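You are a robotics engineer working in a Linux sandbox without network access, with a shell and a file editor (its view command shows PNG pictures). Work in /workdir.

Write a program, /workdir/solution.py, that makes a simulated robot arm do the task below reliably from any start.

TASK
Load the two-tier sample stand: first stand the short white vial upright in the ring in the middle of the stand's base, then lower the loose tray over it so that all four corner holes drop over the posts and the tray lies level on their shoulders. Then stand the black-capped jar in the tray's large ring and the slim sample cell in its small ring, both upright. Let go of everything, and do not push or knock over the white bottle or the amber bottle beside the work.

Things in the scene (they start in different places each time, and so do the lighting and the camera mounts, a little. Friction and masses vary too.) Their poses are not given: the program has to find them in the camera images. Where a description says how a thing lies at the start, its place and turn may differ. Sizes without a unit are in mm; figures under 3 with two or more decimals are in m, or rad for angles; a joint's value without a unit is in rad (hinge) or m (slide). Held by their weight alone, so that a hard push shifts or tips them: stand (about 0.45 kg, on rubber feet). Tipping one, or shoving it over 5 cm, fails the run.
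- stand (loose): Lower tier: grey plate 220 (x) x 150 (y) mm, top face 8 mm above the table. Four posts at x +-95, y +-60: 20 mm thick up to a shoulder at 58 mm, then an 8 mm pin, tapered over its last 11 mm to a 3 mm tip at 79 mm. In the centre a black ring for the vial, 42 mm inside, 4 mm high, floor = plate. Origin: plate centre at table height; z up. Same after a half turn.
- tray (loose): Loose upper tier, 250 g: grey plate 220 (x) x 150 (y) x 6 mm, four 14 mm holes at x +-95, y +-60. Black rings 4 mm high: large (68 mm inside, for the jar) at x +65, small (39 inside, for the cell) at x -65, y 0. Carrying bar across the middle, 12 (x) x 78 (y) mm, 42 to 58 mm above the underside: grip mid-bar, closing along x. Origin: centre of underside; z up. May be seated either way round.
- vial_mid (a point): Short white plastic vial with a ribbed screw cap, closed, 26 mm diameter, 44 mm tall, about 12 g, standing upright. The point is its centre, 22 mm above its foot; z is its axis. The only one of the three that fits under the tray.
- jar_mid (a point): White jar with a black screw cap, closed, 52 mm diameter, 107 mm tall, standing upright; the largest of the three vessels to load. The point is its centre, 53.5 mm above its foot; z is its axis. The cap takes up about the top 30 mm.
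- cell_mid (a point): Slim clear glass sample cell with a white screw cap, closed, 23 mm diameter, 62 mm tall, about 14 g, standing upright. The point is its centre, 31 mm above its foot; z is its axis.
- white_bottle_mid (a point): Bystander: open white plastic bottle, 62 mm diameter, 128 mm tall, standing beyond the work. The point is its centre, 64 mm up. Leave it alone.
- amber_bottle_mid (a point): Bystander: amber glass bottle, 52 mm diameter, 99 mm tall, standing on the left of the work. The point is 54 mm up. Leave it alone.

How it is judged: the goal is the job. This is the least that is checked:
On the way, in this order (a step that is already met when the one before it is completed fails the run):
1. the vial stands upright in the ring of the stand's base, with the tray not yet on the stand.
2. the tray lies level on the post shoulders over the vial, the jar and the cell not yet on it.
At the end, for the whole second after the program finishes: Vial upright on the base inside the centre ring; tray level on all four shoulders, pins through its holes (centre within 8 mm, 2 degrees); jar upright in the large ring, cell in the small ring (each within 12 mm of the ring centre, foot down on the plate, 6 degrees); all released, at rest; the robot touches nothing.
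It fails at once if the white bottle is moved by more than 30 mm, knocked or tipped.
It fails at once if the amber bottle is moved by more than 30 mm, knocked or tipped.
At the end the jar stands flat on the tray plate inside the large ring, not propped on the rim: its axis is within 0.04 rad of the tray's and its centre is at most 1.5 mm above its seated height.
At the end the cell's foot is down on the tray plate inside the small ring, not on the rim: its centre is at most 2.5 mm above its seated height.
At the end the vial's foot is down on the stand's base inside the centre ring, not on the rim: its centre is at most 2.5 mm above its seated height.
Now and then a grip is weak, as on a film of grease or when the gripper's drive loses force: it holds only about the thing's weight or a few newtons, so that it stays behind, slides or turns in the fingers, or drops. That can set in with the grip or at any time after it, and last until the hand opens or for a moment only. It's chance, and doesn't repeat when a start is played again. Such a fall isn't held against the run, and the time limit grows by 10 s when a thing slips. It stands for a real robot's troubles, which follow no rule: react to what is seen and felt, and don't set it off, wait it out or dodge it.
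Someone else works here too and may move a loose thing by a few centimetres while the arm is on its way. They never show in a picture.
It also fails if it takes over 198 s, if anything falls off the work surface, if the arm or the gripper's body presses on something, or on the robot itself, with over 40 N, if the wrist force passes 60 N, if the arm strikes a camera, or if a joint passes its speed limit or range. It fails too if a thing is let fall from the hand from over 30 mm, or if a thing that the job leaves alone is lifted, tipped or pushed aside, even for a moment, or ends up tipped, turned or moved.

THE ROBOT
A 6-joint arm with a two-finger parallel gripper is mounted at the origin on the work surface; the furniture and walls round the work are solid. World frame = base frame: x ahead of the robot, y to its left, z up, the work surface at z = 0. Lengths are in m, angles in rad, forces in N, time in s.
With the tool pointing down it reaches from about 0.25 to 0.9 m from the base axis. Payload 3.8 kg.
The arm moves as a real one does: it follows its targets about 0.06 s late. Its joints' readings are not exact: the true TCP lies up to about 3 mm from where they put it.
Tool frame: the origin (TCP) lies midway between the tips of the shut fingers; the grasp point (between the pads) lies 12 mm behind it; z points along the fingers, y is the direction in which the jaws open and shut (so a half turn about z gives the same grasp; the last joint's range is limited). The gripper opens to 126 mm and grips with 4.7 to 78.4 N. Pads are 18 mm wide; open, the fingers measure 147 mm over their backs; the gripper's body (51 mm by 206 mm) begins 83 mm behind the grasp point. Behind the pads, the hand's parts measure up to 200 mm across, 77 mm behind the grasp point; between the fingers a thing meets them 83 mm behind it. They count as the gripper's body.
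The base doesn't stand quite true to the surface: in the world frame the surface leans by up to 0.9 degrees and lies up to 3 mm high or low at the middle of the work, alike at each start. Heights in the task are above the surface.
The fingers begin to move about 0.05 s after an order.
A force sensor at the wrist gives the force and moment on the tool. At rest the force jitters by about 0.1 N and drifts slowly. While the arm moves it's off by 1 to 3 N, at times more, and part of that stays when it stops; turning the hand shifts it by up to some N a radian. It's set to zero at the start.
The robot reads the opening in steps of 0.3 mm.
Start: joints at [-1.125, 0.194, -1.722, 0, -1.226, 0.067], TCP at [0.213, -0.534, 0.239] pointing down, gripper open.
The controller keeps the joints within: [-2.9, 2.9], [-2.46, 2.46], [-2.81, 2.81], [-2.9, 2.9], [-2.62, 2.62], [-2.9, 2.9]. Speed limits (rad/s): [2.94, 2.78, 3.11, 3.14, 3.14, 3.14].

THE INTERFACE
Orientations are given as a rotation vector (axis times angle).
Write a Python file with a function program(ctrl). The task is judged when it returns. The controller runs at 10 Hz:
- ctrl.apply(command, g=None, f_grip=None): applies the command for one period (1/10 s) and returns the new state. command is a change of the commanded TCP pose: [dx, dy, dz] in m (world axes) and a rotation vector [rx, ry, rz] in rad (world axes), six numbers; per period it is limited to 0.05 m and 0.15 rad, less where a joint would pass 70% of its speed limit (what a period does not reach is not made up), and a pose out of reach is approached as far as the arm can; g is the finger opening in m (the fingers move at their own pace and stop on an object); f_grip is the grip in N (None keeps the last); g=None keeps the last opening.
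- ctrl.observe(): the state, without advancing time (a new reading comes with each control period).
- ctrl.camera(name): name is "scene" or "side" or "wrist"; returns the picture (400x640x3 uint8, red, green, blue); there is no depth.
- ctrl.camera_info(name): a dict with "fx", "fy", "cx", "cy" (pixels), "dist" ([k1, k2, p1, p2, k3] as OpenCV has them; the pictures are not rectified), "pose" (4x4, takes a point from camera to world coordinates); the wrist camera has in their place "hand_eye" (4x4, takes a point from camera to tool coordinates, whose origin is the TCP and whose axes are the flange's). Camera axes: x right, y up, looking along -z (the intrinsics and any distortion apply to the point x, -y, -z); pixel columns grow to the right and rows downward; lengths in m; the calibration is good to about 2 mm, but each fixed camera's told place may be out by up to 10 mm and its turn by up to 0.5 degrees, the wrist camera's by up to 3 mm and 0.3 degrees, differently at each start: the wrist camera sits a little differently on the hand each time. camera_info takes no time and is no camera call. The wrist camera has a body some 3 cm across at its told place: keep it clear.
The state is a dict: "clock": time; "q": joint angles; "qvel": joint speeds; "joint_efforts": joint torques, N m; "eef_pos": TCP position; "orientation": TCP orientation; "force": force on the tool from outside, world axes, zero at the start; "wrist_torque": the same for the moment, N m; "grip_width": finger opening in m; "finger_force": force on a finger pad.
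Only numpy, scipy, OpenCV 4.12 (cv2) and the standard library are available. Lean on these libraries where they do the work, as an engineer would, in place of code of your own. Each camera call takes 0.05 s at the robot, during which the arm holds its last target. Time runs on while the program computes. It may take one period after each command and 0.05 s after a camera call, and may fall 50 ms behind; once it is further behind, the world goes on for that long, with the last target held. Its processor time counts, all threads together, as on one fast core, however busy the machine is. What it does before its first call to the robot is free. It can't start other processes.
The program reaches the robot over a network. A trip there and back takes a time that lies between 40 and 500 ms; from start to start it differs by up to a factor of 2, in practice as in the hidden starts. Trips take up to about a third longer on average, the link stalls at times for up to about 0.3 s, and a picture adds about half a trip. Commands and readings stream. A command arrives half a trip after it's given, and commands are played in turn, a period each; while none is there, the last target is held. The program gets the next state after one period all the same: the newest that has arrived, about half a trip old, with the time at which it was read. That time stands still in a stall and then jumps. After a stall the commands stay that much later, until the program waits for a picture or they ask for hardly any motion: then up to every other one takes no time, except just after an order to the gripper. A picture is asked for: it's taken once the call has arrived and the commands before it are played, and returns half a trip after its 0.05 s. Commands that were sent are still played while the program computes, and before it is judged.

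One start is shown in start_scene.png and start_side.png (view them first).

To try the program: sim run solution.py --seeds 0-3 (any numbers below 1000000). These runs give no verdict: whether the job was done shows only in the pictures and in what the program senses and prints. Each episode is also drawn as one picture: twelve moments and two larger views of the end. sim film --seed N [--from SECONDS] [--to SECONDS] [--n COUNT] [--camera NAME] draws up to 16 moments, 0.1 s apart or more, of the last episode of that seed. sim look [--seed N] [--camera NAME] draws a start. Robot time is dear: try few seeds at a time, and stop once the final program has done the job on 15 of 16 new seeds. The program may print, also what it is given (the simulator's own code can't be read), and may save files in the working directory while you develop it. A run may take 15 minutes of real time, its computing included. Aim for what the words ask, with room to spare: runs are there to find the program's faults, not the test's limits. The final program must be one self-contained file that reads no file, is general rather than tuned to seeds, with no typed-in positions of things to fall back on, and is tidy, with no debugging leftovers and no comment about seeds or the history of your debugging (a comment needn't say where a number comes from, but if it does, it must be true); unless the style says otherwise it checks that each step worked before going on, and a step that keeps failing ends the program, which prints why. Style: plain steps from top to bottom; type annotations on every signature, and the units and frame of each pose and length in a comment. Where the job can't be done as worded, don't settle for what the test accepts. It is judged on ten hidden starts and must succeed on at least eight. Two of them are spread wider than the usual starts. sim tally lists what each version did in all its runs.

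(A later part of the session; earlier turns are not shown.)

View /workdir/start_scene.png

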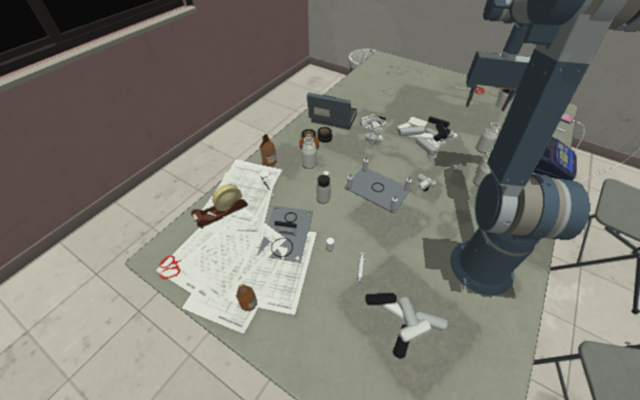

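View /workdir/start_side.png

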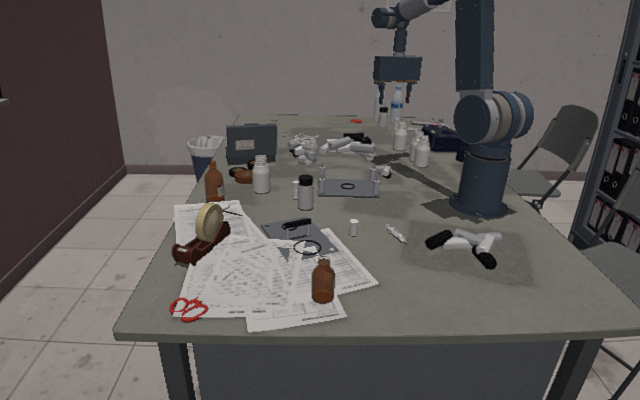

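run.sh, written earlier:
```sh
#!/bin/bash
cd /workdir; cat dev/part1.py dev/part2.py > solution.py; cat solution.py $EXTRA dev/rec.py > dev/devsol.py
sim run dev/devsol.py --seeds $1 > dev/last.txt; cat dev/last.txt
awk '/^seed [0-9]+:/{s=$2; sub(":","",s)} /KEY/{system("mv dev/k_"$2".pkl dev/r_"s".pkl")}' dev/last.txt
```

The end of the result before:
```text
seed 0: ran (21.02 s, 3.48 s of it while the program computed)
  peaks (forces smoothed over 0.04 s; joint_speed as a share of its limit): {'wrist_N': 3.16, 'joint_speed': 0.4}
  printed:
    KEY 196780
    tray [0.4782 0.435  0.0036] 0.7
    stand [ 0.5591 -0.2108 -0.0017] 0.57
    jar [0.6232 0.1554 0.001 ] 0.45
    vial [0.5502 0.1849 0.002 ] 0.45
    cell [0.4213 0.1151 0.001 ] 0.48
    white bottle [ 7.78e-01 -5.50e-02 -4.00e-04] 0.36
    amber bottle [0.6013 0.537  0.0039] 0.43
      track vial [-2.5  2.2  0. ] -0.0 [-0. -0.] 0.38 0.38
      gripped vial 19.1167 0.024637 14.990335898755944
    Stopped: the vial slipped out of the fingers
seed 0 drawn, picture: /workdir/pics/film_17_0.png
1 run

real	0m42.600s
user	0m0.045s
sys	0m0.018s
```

```bash
cd /workdir/dev; cat > log.py <<'E'
import pickle,sys,numpy as np
np.set_printoptions(suppress=True,linewidth=200)
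pics,log=pickle.load(open(f'r_{sys.argv[1]}.pkl','rb'))
for c,g,f,s in log:
    if float(sys.argv[2])<=s['clock']<=float(sys.argv[3]): print('%.2f'%s['clock'],np.round(c[:3]*1000,1),g,f,np.round(s['eef_pos']*1000,1),np.round(s['force'],1),'%.1f %.1f'%(s['grip_width']*1000,s['finger_force']))
E
python3 log.py 0 16 22; cd ..; sim film --seed 0 --from 18.5 --to 21 --n 12 --camera wrist
```

```text
16.00 [  0.   0. -35.] None None [548.1 187.  287.5] [ 1.  -8.7  2.3] 52.0 0.0
16.10 [  0.   0. -35.] None None [547.8 186.7 252. ] [ 2.2 -9.  -0.2] 52.0 0.0
16.20 [  0.   0. -35.] None None [547.4 186.5 215.9] [ 1.  -9.8 -1.7] 52.0 0.0
16.30 [  0.    0.  -28.5] None None [547.8 186.6 180.8] [  1.6 -10.1  -0.3] 52.0 0.0
16.40 [  0.    0.  -21.5] None None [547.3 186.3 147.4] [ -0.8 -10.1   0.4] 52.0 0.0
16.50 [  0.    0.  -14.5] None None [546.8 186.  120.5] [ 1.1 -8.8 -0.2] 52.0 0.0
16.60 [ 0.   0.  -7.5] None None [546.2 185.6 103.8] [-0.2 -9.1 -0.4] 52.0 0.0
16.70 [ 0.   0.  -0.5] None None [550.1 186.   93.3] [ 1.  -8.  -0.5] 52.0 0.0
16.80 [0. 0. 0.] None None [549.8 185.4  84. ] [ 1.7 -8.4 -1. ] 52.0 0.0
16.90 [0. 0. 0.] None None [549.3 184.9  81.5] [ 1.7 -8.7 -0.2] 52.0 0.0
17.32 [-0.2  0.2 -2.3] None None [550.  184.7  81.6] [ 1.4 -8.8  0. ] 52.0 0.0
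17.42 [-0.5  0.4 -4.6] None None [550.7 185.   81.3] [ 1.1 -8.9 -0.3] 52.0 0.0
17.52 [-0.7  0.6 -6.9] None None [551.6 185.3  78.5] [ 1.7 -8.  -0.6] 52.0 0.0
17.62 [-0.6  0.5 -6. ] None None [550.8 185.   72.2] [ 1.8 -7.7  0. ] 52.0 0.0
17.72 [-0.4  0.3 -3.7] None None [549.1 184.3  64.2] [-0.1 -8.3 -0.2] 52.0 0.0
17.82 [-0.1  0.1 -1.4] None None [547.9 184.1  58.3] [ 1.3 -9.3 -0.3] 52.0 0.0
17.92 [ 0.   0.  -2.3] None None [547.5 185.2  55.8] [ 1.4 -8.4 -0.3] 52.0 0.0
18.02 [ 0.   0.  -4.7] None None [548.  186.4  55.2] [ 0.9 -8.5  0. ] 52.0 0.0
18.12 [ 0.  0. -7.] None None [548.6 187.1  52.7] [ 1.4 -8.5  0.3] 52.0 0.0
18.22 [ 0.  0. -7.] None None [548.4 187.3  46.8] [ 0.6 -9.8  0.1] 52.0 0.0
18.32 [ 0.  0. -6.] None None [547.6 187.1  38.8] [ 1.3 -8.4  0.2] 52.0 0.0
18.42 [ 0.   0.  -3.7] None None [547.1 186.8  31.4] [ 0.5 -8.5  0.4] 52.0 0.0
18.52 [ 0.   0.  -1.3] None None [546.9 186.8  26.3] [ 0.8 -8.8 -0.4] 52.0 0.0
18.62 [0. 0. 0.] None None [547.1 186.8  24. ] [ 1.1 -8.5 -0.1] 52.0 0.0
18.72 [0. 0. 0.] 0.0 15 [547.3 187.   23.7] [ 1.4 -8.7  0.1] 52.0 0.0
18.82 [0. 0. 0.] None None [547.3 186.9  23.7] [ 1.1 -8.6 -0. ] 48.2 0.0
18.92 [0. 0. 0.] None None [547.3 186.9  23.7] [ 1.2 -8.7 -0. ] 29.5 0.0
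19.02 [0. 0. 0.] None None [547.3 187.   23.7] [ 1.2 -8.9  0.4] 24.6 15.0
19.12 [0. 0. 0.] None None [547.3 187.   23.8] [ 1.3 -8.8  0.4] 24.6 15.0
19.22 [0. 0. 7.] None None [547.3 187.   23.7] [ 1.3 -8.6  0.1] 25.0 1.0
19.32 [ 0.  0. 14.] None None [547.4 187.   24. ] [ 0.6 -9.2 -1.2] 25.0 0.7
19.42 [ 0.  0. 21.] None None [544.4 185.7  30.3] [ 1.1 -8.7 -1.9] 25.0 0.7
19.52 [ 0.  -0.6 27.4] None None [542.1 184.8  46.9] [ 0.8 -9.6 -0.5] 21.9 0.0
19.62 [ 0.2 -7.6 27.4] None None [543.  185.2  71.6] [ 1.6 -8.1 -1.6] 2.8 0.0
picture: /workdir/pics/part_0_0.png
```

View /workdir/pics/part_0_0.png

```bash
cd /workdir/dev; ./run.sh 1-3
```

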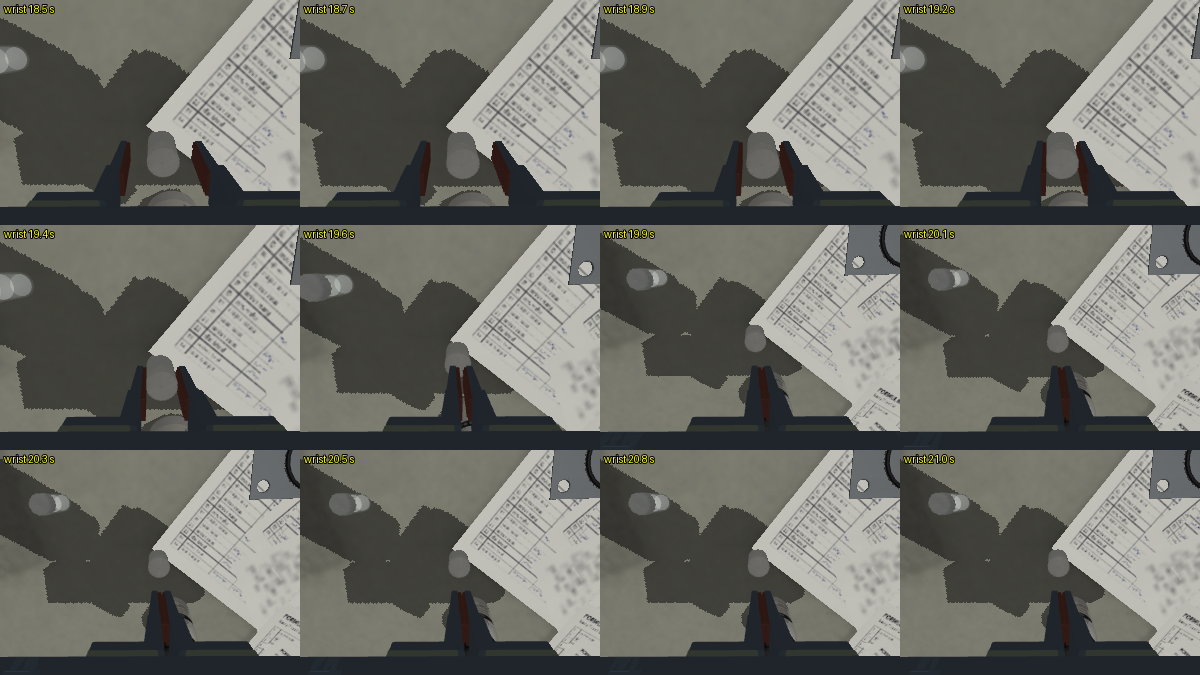

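```text
seed 1: ran (57.63 s, 3.62 s of it while the program computed)
  peaks (forces smoothed over 0.04 s; joint_speed as a share of its limit): {'wrist_N': 17.16, 'joint_speed': 0.51}
  printed:
    KEY 214683
    tray [ 0.6172 -0.1372 -0.0019] 0.6
    stand [0.5478 0.3866 0.0033] 0.59
    jar [0.4993 0.1362 0.0008] 0.48
    vial [0.4394 0.0835 0.0006] 0.56
    cell [6.247e-01 1.409e-01 6.000e-04] 0.42
    white bottle [ 0.8081 -0.0614 -0.0021] 0.36
    amber bottle [0.6173 0.552  0.0053] 0.37
      track vial [-1.6 -0.   0. ] 0.0 [-0. -0.] 0.41 0.41
      gripped vial 15.7083 0.024637 14.965689690783961
      inhand vial [-0.2  0.3 -0.4] [-0.4 -0.2 21.3] [ 0.   -0.03  0.  ] 0.34
      track stand [-1.1  0.9  0.8] 0.04 [-0.1  -0.07] 0.49 0.49
      near 18.9
      touched True 20.5 [0.  0.6 1.6]
      track vial [0.5 1.5 0.1] 0.0 [-0.1  -0.08] 0.37 0.37
      track stand [-0.2 -0.2  0.1] 0.0 [-0.16 -0.11] 0.54 0.54
      result [1.1 1.4 0. ] 22.225
      track tray [0.8 2.  0.6] 0.28 [ 0.   -0.06] 0.62 0.62
      gripped tray 27.2333 0.011451 39.996689558029175
      inhand tray [ 0.4 -0.7  0. ] [ 0.7 -0.6 27.7] [ 0.21 -0.11  0.  ] 0.61
      track stand [0.1 1.1 0.1] -0.0 [-0.16 -0.11] 0.49 0.49
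      near 31.2833
      touched True 33.0833 [-0.3  0.1  1.1]
      track tray [0.3 0.1 1.2] 0.03 [-0.19 -0.15] 0.63 0.63
      result [0.4 0.  1.2] 34.9167
      track jar [-0.3  1.6 -0.3] -0.0 [-0. -0.] 0.41 0.41
      gripped jar 38.8167 0.049621 29.999922745482763
      inhand jar [ 0.1 -0.1  0.4] [-0.1  0.4 63.1] [-0.   0.2 -0. ] 0.4
      track tray [ 0.8 -0.5 -1. ] 0.09 [-0.18 -0.15] 0.61 0.61
      near 41.8417
      touched True 43.5417 [-0.1 -0.  -0.1]
      track jar [-0.1  0.1 -0. ] 0.0 [-0.18 -0.16] 0.44 0.44
      track tray [-0.1  0.   0.2] -0.01 [-0.15 -0.16] 0.67 0.67
      result [-0.  -0.  -0.2] 45.475
      track cell [-1.5  2.5 -0. ] 0.0 [ 0. -0.] 0.39 0.4
      gripped cell 49.5083 0.021167 15.000081949481228
      inhand cell [-0.2  0.1 -0.3] [ 0.1  0.2 31.4] [ 0.    0.01 -0.  ] 0.29
      track tray [ 0.  -0.1 -0.2] -0.05 [-0.15 -0.17] 0.69 0.69
      near 52.5417
      touched True 54.3417 [ 0.  -0.  -0.7]
      track cell [ 0.1 -0.1  0. ] 0.0 [-0.15 -0.17] 0.34 0.34
      track tray [-0.   0.   0.1] 0.02 [-0.15 -0.19] 0.67 0.67
      result [ 0.1 -0.1 -0.1] 56.1667
seed 2: ran (39.11 s, 4.72 s of it while the program computed)
  peaks (forces smoothed over 0.04 s; joint_speed as a share of its limit): {'wrist_N': 26.88, 'joint_speed': 0.47}; upsets: ['vial was moved 19 mm at 13.6 s']
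  printed:
    KEY 190831
    tray [0.5226 0.4134 0.0021] 0.53
    stand [ 0.5872 -0.1715 -0.0029] 0.51
    jar [ 4.314e-01  1.761e-01 -2.000e-04] 0.38
    vial [ 5.716e-01  9.530e-02 -4.000e-04] 0.47
    cell [ 6.486e-01  7.560e-02 -4.000e-04] 0.41
    white bottle [ 0.7883 -0.0488 -0.0017] 0.36
    amber bottle [ 0.7722 -0.2921 -0.0036] 0.27
      track vial [17.  -7.8 -0. ] 0.0 [ 0. -0.] 0.05 0.36
      track vial [-0.9  0.8  0. ] 0.0 [-0. -0.] 0.38 0.38
      gripped vial 20.6417 0.024637 14.992595837924227
      inhand vial [0.2 0.  0.3] [-0.1  0.2 22. ] [-0.   -0.04 -0.  ] 0.28
      track stand [1.1 4.5 0.4] 0.18 [-0.03 -0.02] 0.43 0.45
      near 23.55
      touched True 25.35 [-0.1 -0.  -1. ]
      track vial [-0.5  0.7  0. ] -0.0 [-0.03 -0.02] 0.42 0.42
      track stand [0.2 0.1 0.2] 0.02 [-0.06 -0.08] 0.45 0.45
      result [-0.9  0.1 -0.2] 27.0667
      track tray [0.6 2.  2.5] 0.11 [ 0.06 -0.15] 0.59 0.59
      gripped tray 32.35 0.011451 39.9970543384552
      inhand tray [ 0.7  0.6 -0.6] [ 0.8 -0.  27.2] [0.31 0.05 0.15] 0.57
      track stand [ 1.5 -0.7  0.2] -0.15 [-0.06 -0.08] 0.36 0.36
      near 36.6
    Stopped: early contact
seed 3: ran (59.33 s, 4.26 s of it while the program computed)
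  peaks (forces smoothed over 0.04 s; joint_speed as a share of its limit): {'wrist_N': 22.89, 'joint_speed': 0.46}; upsets: ['vial was moved 25 mm at 13.2 s']
  printed:
    KEY 201682
    tray [ 0.5867 -0.2258 -0.0022] 0.66
    stand [0.4754 0.3313 0.0034] 0.54
    jar [0.6031 0.1379 0.0011] 0.47
    vial [0.4796 0.1506 0.0014] 0.49
    cell [ 6.562e-01  1.590e-02 -3.000e-04] 0.37
    white bottle [ 0.7818 -0.0981 -0.0018] 0.4
    amber bottle [0.6134 0.5427 0.0058] 0.39
      track vial [-14.2  22.    0. ] -0.0 [-0. -0.] 0.02 0.43
      track vial [-0.3 -0.   0.1] -0.0 [-0. -0.] 0.41 0.41
      gripped vial 17.6583 0.024637 14.995705074819696
      inhand vial [-0.1 -0.2 -0.1] [ 0.2 -0.5 21.6] [ 0.   -0.03 -0.  ] 0.38
      track stand [-2.2  1.1  0.2] 0.12 [ 0.01 -0.09] 0.52 0.52
      near 19.9833
      touched True 21.675 [-0.2 -0.   0.3]
      track vial [0.2 0.3 0.1] -0.0 [ 0.01 -0.09] 0.42 0.42
      track stand [ 0.5 -0.4  0.3] -0.06 [ 0.02 -0.12] 0.53 0.53
      result [-0.4  0.6 -0.2] 23.4167
      track tray [-1.3  1.5 -0.3] 0.09 [-0.09 -0.04] 0.59 0.59
      gripped tray 28.3833 0.011451 39.99993324279785
      inhand tray [ 0.6 -0.1 -0.5] [ 0.7 -0.4 27.2] [ 0.26 -0.75  0.1 ] 0.65
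      track stand [ 0.2 -0.   0.1] 0.05 [ 0.02 -0.12] 0.51 0.51
      near 32.2583
      touched True 34.0583 [ 0.1 -0.2  1.2]
      track tray [0.9 0.2 1. ] 0.07 [-0.03 -0.18] 0.67 0.67
      result [0.9 0.2 1. ] 35.8917
      track jar [-0.8  2.2 -0.2] -0.0 [-0.01 -0.  ] 0.4 0.4
      gripped jar 39.775 0.048927 29.97637910044432
      inhand jar [-0.4  0.   0.8] [-0.1 -0.4 63.5] [ 0.01  0.04 -0.  ] 0.41
      track tray [-0.5  0.6 -0.2] -0.14 [-0.04 -0.19] 0.64 0.64
      near 42.8333
      touched True 44.3417 [0.7 0.1 3.2]
      track jar [ 1.7 -2.6 -0.1] -0.0 [-0.04 -0.19] 0.37 0.37
      track tray [-0.3 -0.3 -0.1] 0.02 [-0.01 -0.19] 0.68 0.68
      result [-0.6 -3.   0. ] 46.275
      track cell [-3.5  1.5 -0. ] -0.0 [-0. -0.] 0.18 0.41
      gripped cell 50.575 0.021167 14.995925270268344
      inhand cell [-0.2 -0.1 -0.1] [ 0.2 -0.1 31.6] [-0.   -0.02 -0.  ] 0.28
      track tray [ 0.  -0.3  0.1] 0.06 [-0.04 -0.24] 0.6 0.6
      near 54.1917
      touched True 56.0917 [ 0.1 -0.  -1.6]
      track cell [ 0.5 -0.5 -0.1] 0.0 [-0.04 -0.24] 0.44 0.44
      track tray [-0.  -0.  -0.2] 0.04 [-0.08 -0.28] 0.6 0.6
      result [ 0.6 -0.3  0.1] 57.9167
seed 1 drawn, picture: /workdir/pics/film_20_1.png
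seed 2 drawn, picture: /workdir/pics/film_20_2.png
seed 3 drawn, picture: /workdir/pics/film_20_3.png
3 run
```

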